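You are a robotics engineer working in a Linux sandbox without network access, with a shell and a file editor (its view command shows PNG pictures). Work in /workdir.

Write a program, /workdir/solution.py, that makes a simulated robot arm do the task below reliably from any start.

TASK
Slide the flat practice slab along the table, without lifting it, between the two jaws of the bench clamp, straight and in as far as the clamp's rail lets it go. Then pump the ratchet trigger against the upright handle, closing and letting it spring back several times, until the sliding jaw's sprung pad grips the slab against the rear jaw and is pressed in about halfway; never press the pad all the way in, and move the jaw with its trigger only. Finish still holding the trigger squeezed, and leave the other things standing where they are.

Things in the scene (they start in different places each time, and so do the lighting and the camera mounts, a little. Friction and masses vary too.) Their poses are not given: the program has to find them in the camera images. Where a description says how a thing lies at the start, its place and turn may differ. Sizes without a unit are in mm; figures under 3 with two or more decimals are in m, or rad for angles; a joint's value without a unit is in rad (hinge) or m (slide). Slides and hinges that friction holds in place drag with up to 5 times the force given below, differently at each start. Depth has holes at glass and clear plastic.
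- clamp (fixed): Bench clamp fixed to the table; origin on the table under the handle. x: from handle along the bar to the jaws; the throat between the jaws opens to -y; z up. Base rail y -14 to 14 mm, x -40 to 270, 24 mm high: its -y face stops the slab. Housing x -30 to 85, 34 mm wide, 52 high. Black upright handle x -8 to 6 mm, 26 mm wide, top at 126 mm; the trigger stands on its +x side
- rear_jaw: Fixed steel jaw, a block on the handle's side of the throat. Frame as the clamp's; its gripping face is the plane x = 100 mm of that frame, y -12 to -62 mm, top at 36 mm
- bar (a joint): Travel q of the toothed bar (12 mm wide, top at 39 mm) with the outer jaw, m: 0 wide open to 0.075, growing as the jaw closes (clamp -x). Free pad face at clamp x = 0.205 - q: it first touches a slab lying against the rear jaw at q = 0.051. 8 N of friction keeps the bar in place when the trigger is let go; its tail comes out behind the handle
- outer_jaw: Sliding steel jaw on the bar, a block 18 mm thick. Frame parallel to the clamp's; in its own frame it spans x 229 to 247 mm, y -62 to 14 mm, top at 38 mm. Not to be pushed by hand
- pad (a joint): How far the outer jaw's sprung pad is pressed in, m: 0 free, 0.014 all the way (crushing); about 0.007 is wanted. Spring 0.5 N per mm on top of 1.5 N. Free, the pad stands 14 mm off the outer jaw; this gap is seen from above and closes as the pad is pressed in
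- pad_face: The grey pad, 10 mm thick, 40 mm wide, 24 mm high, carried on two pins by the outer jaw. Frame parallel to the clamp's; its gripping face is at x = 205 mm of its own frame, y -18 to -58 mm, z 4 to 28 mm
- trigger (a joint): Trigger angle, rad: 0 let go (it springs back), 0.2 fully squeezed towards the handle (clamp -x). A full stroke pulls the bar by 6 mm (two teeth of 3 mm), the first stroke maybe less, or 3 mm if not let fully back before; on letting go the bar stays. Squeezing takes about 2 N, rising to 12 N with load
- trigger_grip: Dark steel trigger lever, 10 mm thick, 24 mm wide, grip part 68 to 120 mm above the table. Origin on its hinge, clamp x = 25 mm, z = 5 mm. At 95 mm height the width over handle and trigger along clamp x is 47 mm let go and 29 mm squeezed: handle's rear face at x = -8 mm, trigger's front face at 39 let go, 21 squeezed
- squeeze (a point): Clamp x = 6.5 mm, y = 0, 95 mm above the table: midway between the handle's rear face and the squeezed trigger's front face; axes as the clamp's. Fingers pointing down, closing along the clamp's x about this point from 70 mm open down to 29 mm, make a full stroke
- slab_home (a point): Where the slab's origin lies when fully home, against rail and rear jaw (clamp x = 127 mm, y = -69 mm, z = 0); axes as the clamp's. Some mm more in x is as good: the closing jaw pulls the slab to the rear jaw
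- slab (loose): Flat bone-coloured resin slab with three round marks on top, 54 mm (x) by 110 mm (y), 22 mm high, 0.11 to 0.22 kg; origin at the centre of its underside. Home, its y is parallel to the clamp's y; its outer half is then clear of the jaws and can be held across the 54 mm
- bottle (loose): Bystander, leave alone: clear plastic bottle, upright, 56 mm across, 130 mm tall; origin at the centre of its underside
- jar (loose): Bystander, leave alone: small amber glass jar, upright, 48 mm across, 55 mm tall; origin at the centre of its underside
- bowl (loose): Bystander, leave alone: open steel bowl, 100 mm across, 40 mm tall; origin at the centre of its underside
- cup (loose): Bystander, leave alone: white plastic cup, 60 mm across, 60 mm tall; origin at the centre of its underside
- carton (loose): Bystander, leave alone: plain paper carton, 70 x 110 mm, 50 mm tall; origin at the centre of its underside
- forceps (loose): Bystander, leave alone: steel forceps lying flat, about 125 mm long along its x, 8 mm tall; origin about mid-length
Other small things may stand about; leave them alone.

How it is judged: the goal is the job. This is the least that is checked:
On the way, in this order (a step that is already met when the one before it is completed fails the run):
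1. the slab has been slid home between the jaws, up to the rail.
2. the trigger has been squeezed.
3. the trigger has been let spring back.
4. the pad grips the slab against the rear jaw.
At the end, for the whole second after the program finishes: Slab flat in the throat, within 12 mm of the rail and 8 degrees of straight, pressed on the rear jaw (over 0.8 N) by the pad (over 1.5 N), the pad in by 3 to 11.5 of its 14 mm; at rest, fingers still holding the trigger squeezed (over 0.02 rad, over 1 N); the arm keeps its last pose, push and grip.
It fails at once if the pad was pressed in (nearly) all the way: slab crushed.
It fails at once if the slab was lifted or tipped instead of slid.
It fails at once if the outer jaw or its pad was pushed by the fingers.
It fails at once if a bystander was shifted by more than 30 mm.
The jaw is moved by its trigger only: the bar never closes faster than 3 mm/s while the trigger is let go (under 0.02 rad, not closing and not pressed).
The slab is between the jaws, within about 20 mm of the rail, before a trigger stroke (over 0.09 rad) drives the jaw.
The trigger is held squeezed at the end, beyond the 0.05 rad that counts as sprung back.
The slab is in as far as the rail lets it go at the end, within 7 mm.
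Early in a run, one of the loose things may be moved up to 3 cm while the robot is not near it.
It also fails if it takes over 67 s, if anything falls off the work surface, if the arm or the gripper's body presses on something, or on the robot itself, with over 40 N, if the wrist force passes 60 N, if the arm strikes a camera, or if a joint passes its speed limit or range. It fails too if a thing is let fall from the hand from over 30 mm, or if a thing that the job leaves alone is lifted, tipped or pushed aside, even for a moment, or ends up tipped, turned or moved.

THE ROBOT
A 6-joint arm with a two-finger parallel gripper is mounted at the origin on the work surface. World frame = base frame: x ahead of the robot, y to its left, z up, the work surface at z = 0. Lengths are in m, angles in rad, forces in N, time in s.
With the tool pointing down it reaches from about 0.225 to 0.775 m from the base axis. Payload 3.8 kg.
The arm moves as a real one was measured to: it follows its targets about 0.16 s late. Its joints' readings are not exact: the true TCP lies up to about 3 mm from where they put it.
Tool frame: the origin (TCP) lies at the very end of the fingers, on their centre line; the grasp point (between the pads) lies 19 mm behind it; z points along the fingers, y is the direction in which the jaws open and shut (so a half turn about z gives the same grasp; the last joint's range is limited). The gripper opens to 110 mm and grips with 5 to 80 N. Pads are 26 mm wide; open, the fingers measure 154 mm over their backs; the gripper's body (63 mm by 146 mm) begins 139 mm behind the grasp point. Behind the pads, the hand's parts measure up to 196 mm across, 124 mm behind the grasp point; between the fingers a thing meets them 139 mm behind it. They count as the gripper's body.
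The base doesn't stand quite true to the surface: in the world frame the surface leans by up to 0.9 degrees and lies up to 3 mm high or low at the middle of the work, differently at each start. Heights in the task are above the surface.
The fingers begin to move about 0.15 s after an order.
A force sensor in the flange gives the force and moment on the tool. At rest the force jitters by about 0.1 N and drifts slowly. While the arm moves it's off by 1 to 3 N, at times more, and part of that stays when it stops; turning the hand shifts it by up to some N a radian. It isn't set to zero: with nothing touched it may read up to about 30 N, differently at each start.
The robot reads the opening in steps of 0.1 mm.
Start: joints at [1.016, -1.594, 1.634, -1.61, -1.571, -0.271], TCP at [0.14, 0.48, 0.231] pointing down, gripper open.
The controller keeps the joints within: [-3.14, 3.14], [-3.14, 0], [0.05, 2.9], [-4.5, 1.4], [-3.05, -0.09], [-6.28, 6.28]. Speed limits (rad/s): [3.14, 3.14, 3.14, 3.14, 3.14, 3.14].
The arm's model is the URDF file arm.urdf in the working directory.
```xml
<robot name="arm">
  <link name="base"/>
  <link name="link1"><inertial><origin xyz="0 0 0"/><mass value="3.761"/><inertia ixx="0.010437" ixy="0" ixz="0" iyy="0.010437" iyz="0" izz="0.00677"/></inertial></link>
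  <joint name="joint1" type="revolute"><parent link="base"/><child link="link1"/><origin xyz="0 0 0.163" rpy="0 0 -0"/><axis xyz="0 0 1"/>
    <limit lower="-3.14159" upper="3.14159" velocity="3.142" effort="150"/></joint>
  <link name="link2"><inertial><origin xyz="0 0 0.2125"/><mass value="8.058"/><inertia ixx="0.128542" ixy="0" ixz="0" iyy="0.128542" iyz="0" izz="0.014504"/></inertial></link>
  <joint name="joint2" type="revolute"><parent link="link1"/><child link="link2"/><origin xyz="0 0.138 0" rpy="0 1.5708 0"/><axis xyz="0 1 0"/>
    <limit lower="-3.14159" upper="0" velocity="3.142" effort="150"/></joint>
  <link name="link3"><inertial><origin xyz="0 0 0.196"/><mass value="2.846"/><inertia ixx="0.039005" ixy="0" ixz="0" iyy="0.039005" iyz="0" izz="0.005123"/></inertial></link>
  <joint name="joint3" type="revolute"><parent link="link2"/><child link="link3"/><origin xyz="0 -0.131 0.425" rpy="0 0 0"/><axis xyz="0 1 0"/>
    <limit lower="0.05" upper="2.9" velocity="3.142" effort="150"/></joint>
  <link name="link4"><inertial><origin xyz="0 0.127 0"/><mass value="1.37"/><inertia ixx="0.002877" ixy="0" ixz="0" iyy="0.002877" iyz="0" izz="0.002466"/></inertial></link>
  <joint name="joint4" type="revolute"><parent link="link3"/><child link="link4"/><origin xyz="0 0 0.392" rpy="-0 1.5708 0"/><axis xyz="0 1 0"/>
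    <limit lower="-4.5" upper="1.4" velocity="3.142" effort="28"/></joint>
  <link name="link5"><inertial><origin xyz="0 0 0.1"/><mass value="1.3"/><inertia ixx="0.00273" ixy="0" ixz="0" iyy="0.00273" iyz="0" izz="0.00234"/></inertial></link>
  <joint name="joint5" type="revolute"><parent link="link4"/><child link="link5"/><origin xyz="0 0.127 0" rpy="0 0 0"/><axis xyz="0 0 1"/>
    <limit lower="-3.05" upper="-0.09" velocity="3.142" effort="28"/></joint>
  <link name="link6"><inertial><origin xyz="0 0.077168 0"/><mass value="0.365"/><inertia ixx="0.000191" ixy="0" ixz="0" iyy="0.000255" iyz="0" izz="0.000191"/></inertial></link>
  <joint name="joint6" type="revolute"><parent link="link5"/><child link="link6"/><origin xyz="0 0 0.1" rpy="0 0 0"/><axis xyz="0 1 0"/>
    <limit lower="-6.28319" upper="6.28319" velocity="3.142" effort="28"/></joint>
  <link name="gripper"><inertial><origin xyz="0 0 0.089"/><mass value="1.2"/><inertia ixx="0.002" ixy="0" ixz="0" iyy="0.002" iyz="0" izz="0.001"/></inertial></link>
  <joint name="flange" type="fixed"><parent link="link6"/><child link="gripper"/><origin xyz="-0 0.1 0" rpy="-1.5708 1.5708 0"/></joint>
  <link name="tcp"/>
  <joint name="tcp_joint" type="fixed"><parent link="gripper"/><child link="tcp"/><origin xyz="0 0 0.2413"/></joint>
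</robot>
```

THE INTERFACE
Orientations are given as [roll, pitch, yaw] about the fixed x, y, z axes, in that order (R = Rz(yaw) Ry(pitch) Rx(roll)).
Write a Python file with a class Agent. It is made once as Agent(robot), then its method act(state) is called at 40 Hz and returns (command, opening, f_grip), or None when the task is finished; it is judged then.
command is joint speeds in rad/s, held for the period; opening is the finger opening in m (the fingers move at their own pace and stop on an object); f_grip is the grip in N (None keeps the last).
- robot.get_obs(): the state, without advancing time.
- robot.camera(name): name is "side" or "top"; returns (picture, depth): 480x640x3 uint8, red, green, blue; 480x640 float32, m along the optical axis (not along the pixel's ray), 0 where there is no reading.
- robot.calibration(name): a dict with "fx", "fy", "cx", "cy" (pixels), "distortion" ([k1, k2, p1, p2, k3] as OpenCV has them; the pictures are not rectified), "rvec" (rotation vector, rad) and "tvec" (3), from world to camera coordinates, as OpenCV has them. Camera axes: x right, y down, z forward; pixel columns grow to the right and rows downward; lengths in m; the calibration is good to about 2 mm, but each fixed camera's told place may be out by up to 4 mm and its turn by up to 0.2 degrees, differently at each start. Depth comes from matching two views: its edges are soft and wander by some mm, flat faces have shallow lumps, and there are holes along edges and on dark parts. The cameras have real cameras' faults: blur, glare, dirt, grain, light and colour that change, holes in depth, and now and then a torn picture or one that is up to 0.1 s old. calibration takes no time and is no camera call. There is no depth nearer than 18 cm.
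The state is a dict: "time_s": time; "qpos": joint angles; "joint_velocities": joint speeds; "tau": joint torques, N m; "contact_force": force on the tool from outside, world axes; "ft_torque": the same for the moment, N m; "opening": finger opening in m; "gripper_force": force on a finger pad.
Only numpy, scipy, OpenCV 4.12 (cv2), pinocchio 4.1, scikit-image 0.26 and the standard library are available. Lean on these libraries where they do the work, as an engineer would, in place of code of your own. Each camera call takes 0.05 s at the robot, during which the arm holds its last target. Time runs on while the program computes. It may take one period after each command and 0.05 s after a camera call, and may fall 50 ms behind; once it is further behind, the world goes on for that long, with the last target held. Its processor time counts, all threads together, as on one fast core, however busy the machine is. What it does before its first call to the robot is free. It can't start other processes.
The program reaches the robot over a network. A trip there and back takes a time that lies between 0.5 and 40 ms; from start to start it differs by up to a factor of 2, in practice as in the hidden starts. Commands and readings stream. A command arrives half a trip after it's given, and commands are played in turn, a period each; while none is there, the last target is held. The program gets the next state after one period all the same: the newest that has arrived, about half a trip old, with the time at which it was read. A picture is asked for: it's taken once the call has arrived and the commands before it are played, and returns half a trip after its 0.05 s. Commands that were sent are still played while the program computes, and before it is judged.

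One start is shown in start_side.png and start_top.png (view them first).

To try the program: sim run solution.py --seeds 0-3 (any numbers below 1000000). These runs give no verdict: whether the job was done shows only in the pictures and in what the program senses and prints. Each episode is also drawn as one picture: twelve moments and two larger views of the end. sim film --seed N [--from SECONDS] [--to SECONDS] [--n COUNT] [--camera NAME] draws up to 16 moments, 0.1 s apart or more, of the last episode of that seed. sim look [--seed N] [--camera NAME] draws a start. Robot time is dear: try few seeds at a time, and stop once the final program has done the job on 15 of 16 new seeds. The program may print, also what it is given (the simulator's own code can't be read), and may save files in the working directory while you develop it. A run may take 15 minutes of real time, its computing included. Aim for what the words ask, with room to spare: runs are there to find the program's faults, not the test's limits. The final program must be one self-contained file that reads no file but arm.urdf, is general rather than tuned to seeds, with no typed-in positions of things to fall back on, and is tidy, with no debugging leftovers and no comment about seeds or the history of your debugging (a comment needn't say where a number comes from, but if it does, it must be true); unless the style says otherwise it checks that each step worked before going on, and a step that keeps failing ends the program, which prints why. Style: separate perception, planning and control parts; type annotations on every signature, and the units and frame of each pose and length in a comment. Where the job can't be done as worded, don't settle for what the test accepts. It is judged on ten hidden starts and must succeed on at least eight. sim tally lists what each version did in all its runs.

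View /workdir/start_side.png

View /workdir/start_top.png

```bash
cd /workdir; ls -la; sim --help; sim run --help; sim look --help; sim film --help; nproc; which python python3; python3 -V
```

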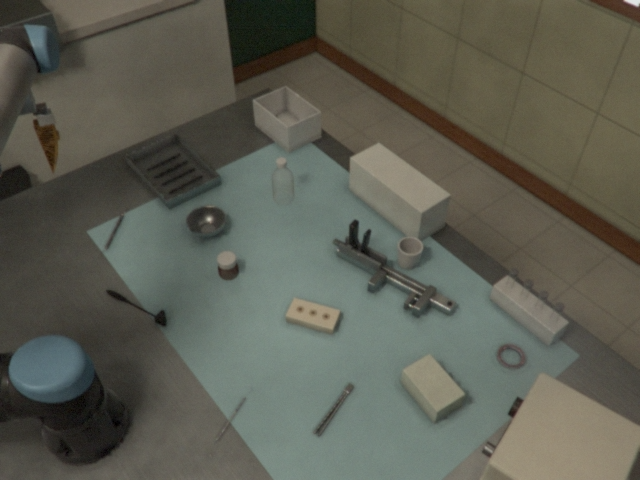

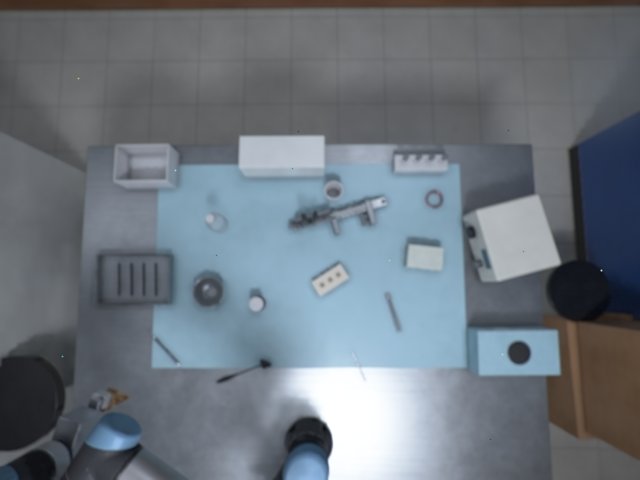

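```text
total 632
drwxr-xr-x  3 agent agent   4096 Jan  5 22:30 .
drwxr-xr-x 23 root  root    4096 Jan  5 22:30 ..
-rw-r--r--  1 agent agent   2853 Jan  1  1970 arm.urdf
drwxr-xr-x  2 agent agent   4096 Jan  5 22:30 pics
-rw-r--r--  1 agent agent 387040 Jan  1  1970 start_side.png
-rw-r--r--  1 agent agent 239693 Jan  1  1970 start_top.png
usage: sim [-h] {run,look,film,tally} ...

positional arguments:
  {run,look,film,tally}

options:
  -h, --help            show this help message and exit
usage: sim run [-h] [--seeds SEEDS] [--film] program

positional arguments:
  program

options:
  -h, --help     show this help message and exit
  --seeds SEEDS
  --film
usage: sim look [-h] [--seed SEED] [--camera CAMERA]

options:
  -h, --help       show this help message and exit
  --seed SEED
  --camera CAMERA
usage: sim film [-h] [--seed SEED] [--from START] [--to STOP] [--n N]
                [--camera CAMERA]

options:
  -h, --help       show this help message and exit
  --seed SEED
  --from START
  --to STOP
  --n N
  --camera CAMERA
4
/bin/python
/bin/python3
Python 3.13.15
```

```bash
cd /workdir; mkdir -p data; cat > grab.py <<'E'
import numpy as np, pickle, time, os
class Agent:
    def __init__(s, robot):
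        s.r=robot
    def act(s, st):
        d={'st':st}
        for n in ('top','side'):
            d[n+'_cal']=s.r.calibration(n)
            d[n]=[s.r.camera(n) for _ in range(5)]
        k=len(os.listdir('data'))
        pickle.dump(d,open('data/%d_%d.pkl'%(k,time.time()*1000%1e9),'wb'))
        print(k,st,d['top_cal'],d['side_cal'], s.r.get_obs()['time_s'])
        return None
E
time sim run grab.py --seeds 0-0; ls data pics; python3 -c "import cv2,scipy,pinocchio,skimage;print(1)"; python3 -c "import matplotlib"
```

```text
seed 0: ran (1.83 s)
  peaks (forces smoothed over 0.04 s; joint_speed as a share of its limit): {'wrist_N': 0.02, 'joint_speed': 0.0}
  printed:
    0 {'time_s': 0.0, 'qpos': array([ 1.015692, -1.594296,  1.633812, -1.610304, -1.5708  , -0.271308]), 'joint_velocities': array([ 5.89510005e-04, -5.13247860e-04, -1.95900309e-03,  2.62673908e-04,
           -1.59192298e-03,  3.21102120e-05]), 'tau': array([ 5.45064103e-03, -2.37373821e+01, -2.45498984e+01, -2.81076337e+00,
           -1.32526780e-02,  3.39594970e-03]), 'contact_force': array([ 3.16256452,  5.33668426, -8.89162809]), 'ft_torque': array([ 0.22780634, -0.03653388,  0.06038694]), 'gripper_force': 0.0, 'opening': 0.1105} {'fx': 388.57, 'fy': 388.52, 'cx': 314.81, 'cy': 244.15, 'distortion': array([-0.04981,  0.05189, -0.00034,  0.00079, -0.01515]), 'rvec': array([ 2.18080646, -2.15461561,  0.09412726]), 'tvec': array([-0.03982653,  0.60440937,  1.18290479])} {'fx': 608.8, 'fy': 608.8, 'cx': 334.7, 'cy': 249.9, 'distortion': array([-0.0148,  0.    ,  0.    ,  0.    ,  0.    ]), 'rvec': array([ 2.26458614, -0.86535811,  0.31687055]), 'tvec': array([-0.47272847,  0.33562831,  1.18378745])} 0.5333
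1 run
data:
0_188370053.pkl

pics:
1

real	0m6.347s
user	0m0.021s
sys	0m0.004s
Traceback (most recent call last):
  File "<string>", line 1, in <module>
    import matplotlib
ModuleNotFoundError: No module named 'matplotlib'
```

```bash
cd /workdir; mv data/0_*.pkl data/s0.pkl; for i in $(seq 1 15); do sim run grab.py --seeds $i-$i >/dev/null; mv data/${i}_*.pkl data/s$i.pkl; done; ls data pics
cat > mont.py <<'E'
import pickle,cv2,numpy as np
for n in('top','side'):
    ims=[]
    for i in range(16):
        d=pickle.load(open(f'data/s{i}.pkl','rb'))
        im=d[n][0][0][...,::-1]
        im=im[110:410,120:520] if n=='top' else cv2.resize(im,(400,300),interpolation=cv2.INTER_AREA)
        im=im.copy();cv2.putText(im,str(i),(5,20),0,.7,(0,0,255),2);ims.append(im)
    cv2.imwrite(f'pics/m_{n}.png',np.vstack([np.hstack(ims[k:k+4]) for k in range(0,16,4)]))
E
python3 mont.py
```

View /workdir/pics/m_top.png

View /workdir/pics/m_side.png

```text
data:
s0.pkl
s1.pkl
s10.pkl
s11.pkl
s12.pkl
s13.pkl
s14.pkl
s15.pkl
s2.pkl
s3.pkl
s4.pkl
s5.pkl
s6.pkl
s7.pkl
s8.pkl
s9.pkl

pics:
```

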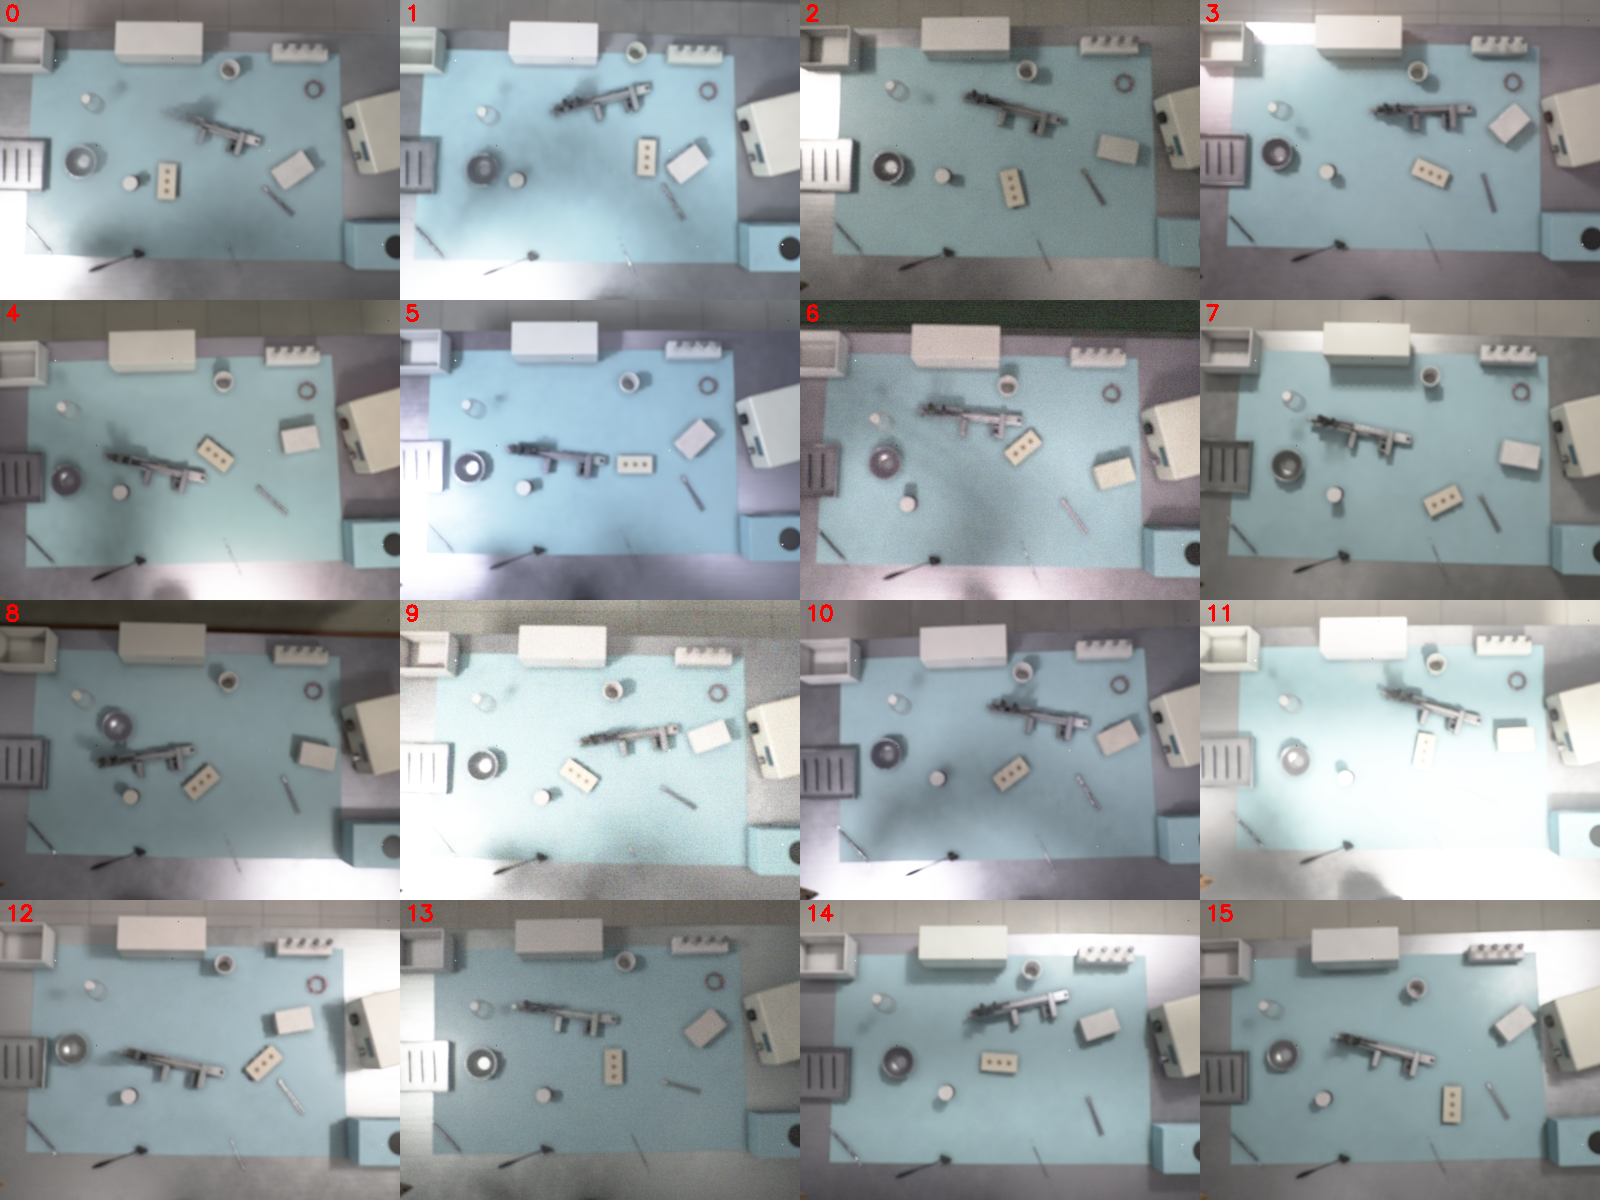

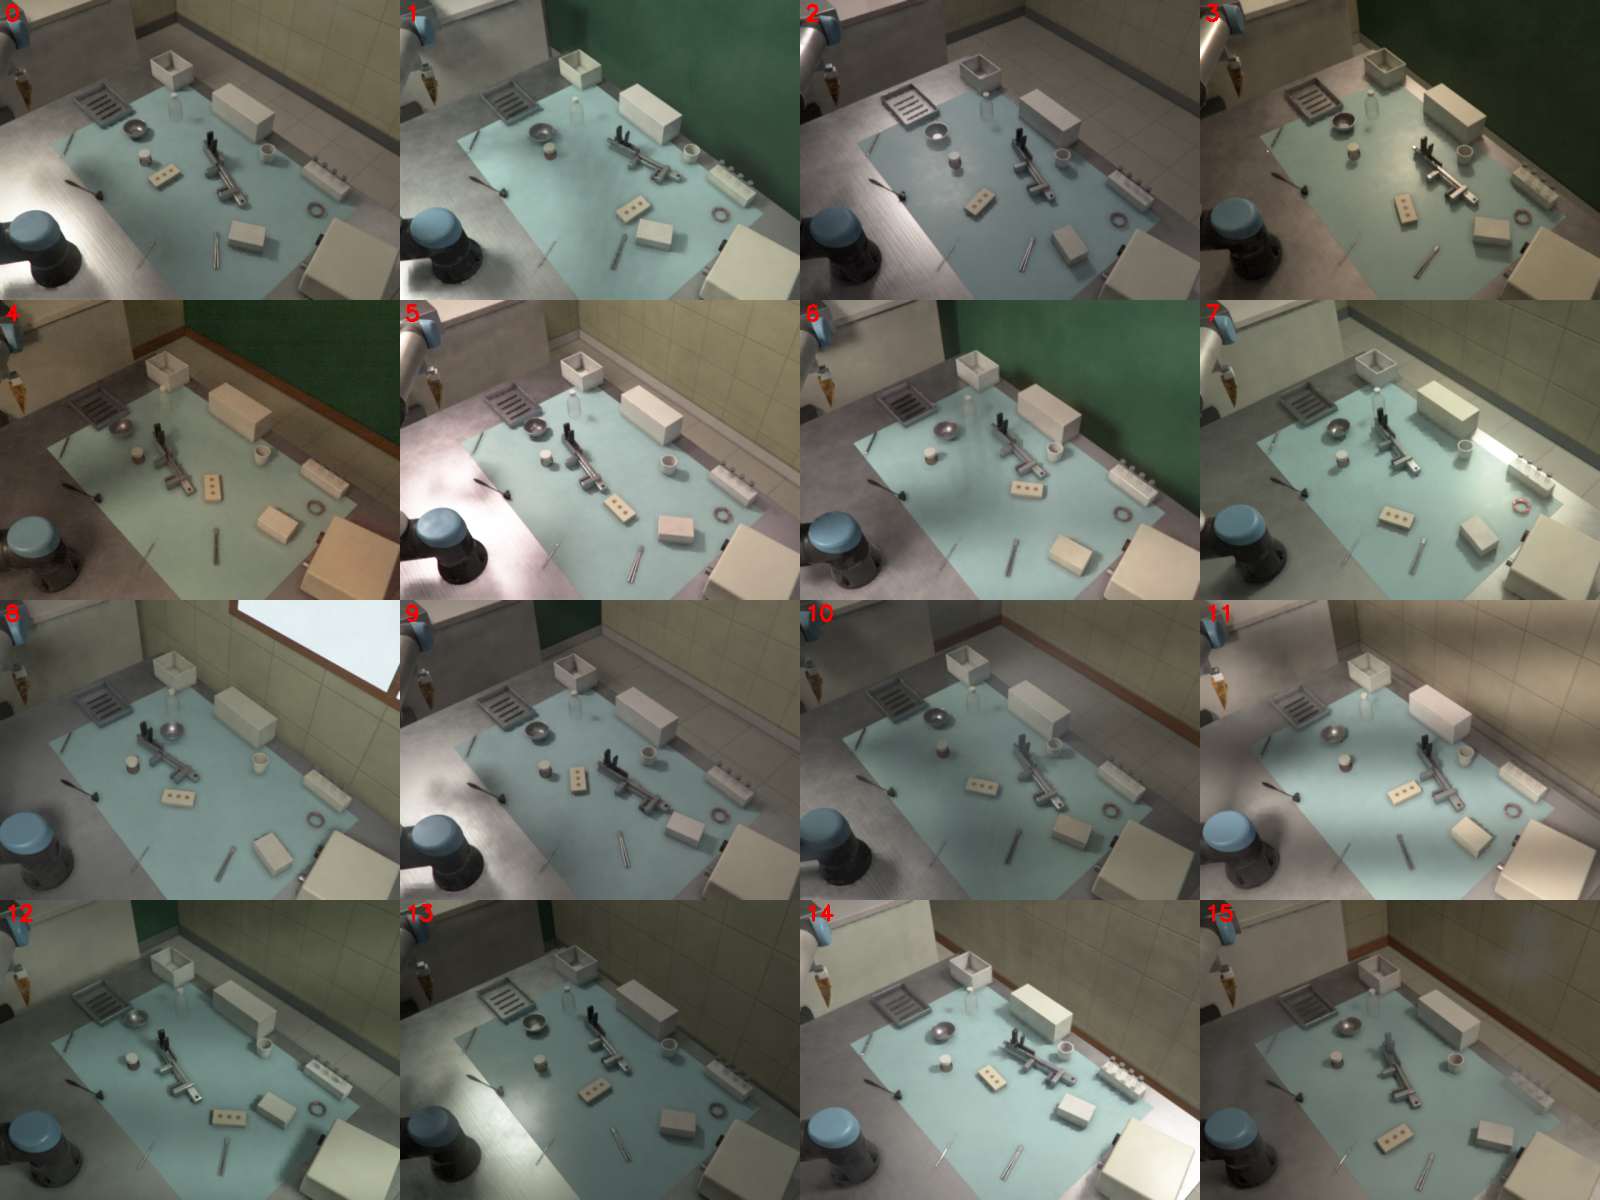

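```bash
cd /workdir; cat > hm.py <<'E'
import pickle,cv2,numpy as np,warnings
warnings.simplefilter('ignore')
def load(i): return pickle.load(open(f'data/s{i}.pkl','rb'))
def K(c): return np.array([[c['fx'],0,c['cx']],[0,c['fy'],c['cy']],[0,0,1]])
def cloud(d,n):
    c=d[n+'_cal'];D=np.array([f[1] for f in d[n]]);D[D==0]=np.nan;D=np.nanmedian(D,0)
    u,v=np.meshgrid(np.arange(640.),np.arange(480.))
    r=cv2.undistortPoints(np.stack([u,v],-1).reshape(-1,1,2),K(c),c['distortion']).reshape(480,640,2)
    P=np.dstack([r*D[...,None],D]);R=cv2.Rodrigues(c['rvec'])[0]
    return (P-c['tvec'])@R
def plane(P):
    p=P.reshape(-1,3);p=p[(p[:,0]>.25)&(p[:,0]<.8)&(abs(p[:,1])<.4)&(abs(p[:,2])<.03)]
    m=np.ones(len(p),bool);A=np.c_[p[:,0]-.5,p[:,1],np.ones(len(p))]
    for t in(.012,.006,.004,.004):
        w=np.linalg.lstsq(A[m],p[m,2],rcond=None)[0];e=p[:,2]-A@w;m=abs(e)<t
    return w,e[m].std()
if __name__=='__main__':
  for i in range(16):
    d=load(i);print(i,[(np.round(plane(cloud(d,n))[0]*1000,1),round(plane(cloud(d,n))[1]*1000,2),np.round(-cv2.Rodrigues(d[n+'_cal']['rvec'])[0].T@d[n+'_cal']['tvec'],2)) for n in('top','side')])
  rows=[]
  for i in(8,11):
    d=load(i)
    for n in('top','side'):
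        P=cloud(d,n);w,_=plane(P);h=P[...,2]-(w[0]*(P[...,0]-.5)+w[1]*P[...,1]+w[2])
        im=cv2.applyColorMap(np.clip((np.nan_to_num(h)+.01)/.08*255,0,255).astype('u1'),cv2.COLORMAP_TURBO);im[np.isnan(h)]=0
        rgb=np.mean([f[0] for f in d[n]],0)[...,::-1].astype('u1')
        sl=np.s_[170:350,170:490] if n=='top' else np.s_[160:430,100:580]
        rows.append(np.hstack([cv2.resize(x[sl],(960,540),interpolation=cv2.INTER_CUBIC) for x in(rgb,im)]))
  cv2.imwrite('pics/a.png',np.vstack(rows[:2]));cv2.imwrite('pics/b.png',np.vstack(rows[2:]))
E
python3 hm.py
```

View /workdir/pics/a.png

View /workdir/pics/b.png

```text
0 [(array([-3.4,  7.1,  3.9]), np.float64(1.78), array([ 0.49, -0.04,  1.24])), (array([-4.9, 10.2, -3. ]), np.float64(1.9), array([ 0.  , -0.74,  1.09]))]
1 [(array([-12.3,   2.3,  -2.6]), np.float64(1.77), array([ 0.51, -0.01,  1.22])), (array([-14.6,  -1. ,   1.7]), np.float64(1.85), array([ 0.03, -0.73,  1.1 ]))]
2 [(array([ 2.1, 10.8,  1.8]), np.float64(1.77), array([ 0.48, -0.05,  1.21])), (array([ 5.6, 11.1,  3.4]), np.float64(1.86), array([-0.  , -0.73,  1.09]))]
3 [(array([13.7,  1.2, -0.4]), np.float64(1.82), array([ 0.5 , -0.05,  1.24])), (array([14.6,  1.1, -5.2]), np.float64(1.84), array([ 0.  , -0.72,  1.07]))]
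4 [(array([-8.9, -2.1, -3.3]), np.float64(1.8), array([ 0.52, -0.04,  1.24])), (array([-10.9,  -1.9,   4.4]), np.float64(1.85), array([ 0.  , -0.72,  1.1 ]))]
5 [(array([-0.9, 12.3, -1.4]), np.float64(1.84), array([ 0.49, -0.05,  1.25])), (array([ 0.6, 14.7,  6.5]), np.float64(1.81), array([ 0.01, -0.75,  1.1 ]))]
6 [(array([-8.6,  0. ,  7.4]), np.float64(1.77), array([ 0.5 , -0.03,  1.22])), (array([-8.2,  2.8,  7.7]), np.float64(1.81), array([ 0.01, -0.71,  1.09]))]
7 [(array([ 8.8, 11.8,  7. ]), np.float64(1.8), array([ 0.47, -0.05,  1.22])), (array([ 5.9, 11.1, -0.6]), np.float64(1.88), array([-0.01, -0.75,  1.08]))]
8 [(array([-6.2, -2.2, -2.6]), np.float64(1.83), array([ 0.5 , -0.02,  1.25])), (array([-6.9, -2.5,  2.2]), np.float64(1.86), array([ 0.03, -0.71,  1.09]))]
9 [(array([-10.2,  -6.7,   3.9]), np.float64(1.83), array([ 0.52, -0.03,  1.23])), (array([-13. ,  -3.4,  -3.5]), np.float64(1.86), array([ 0. , -0.7,  1.1]))]
10 [(array([-13.6,   9.5,   3.5]), np.float64(1.79), array([ 0.5 , -0.05,  1.24])), (array([-10.5,   7.3,   2.8]), np.float64(1.84), array([ 0.02, -0.71,  1.09]))]
11 [(array([ 3.5, -5. , -4.4]), np.float64(1.84), array([ 0.49, -0.03,  1.25])), (array([ 5.9, -3.7,  3. ]), np.float64(1.9), array([ 0.01, -0.74,  1.1 ]))]
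12 [(array([10.7, -5.4, -1.7]), np.float64(1.79), array([ 0.49, -0.01,  1.22])), (array([10.4, -6.8, -1.2]), np.float64(1.84), array([ 0.01, -0.7 ,  1.11]))]
13 [(array([-5.1,  5.5,  1.7]), np.float64(1.83), array([ 0.52, -0.03,  1.24])), (array([-12.8,   4.5,  -3. ]), np.float64(1.82), array([ 0.03, -0.73,  1.1 ]))]
14 [(array([ 7. , -6.5, -2. ]), np.float64(1.79), array([ 0.51, -0.01,  1.22])), (array([ 9.3, -7. , -4.9]), np.float64(1.79), array([-0.01, -0.73,  1.1 ]))]
15 [(array([ 0.5, 11.9,  6.8]), np.float64(1.81), array([ 0.51, -0.06,  1.24])), (array([ 0.2, 11.9, -4.7]), np.float64(1.83), array([ 0.02, -0.74,  1.08]))]
```

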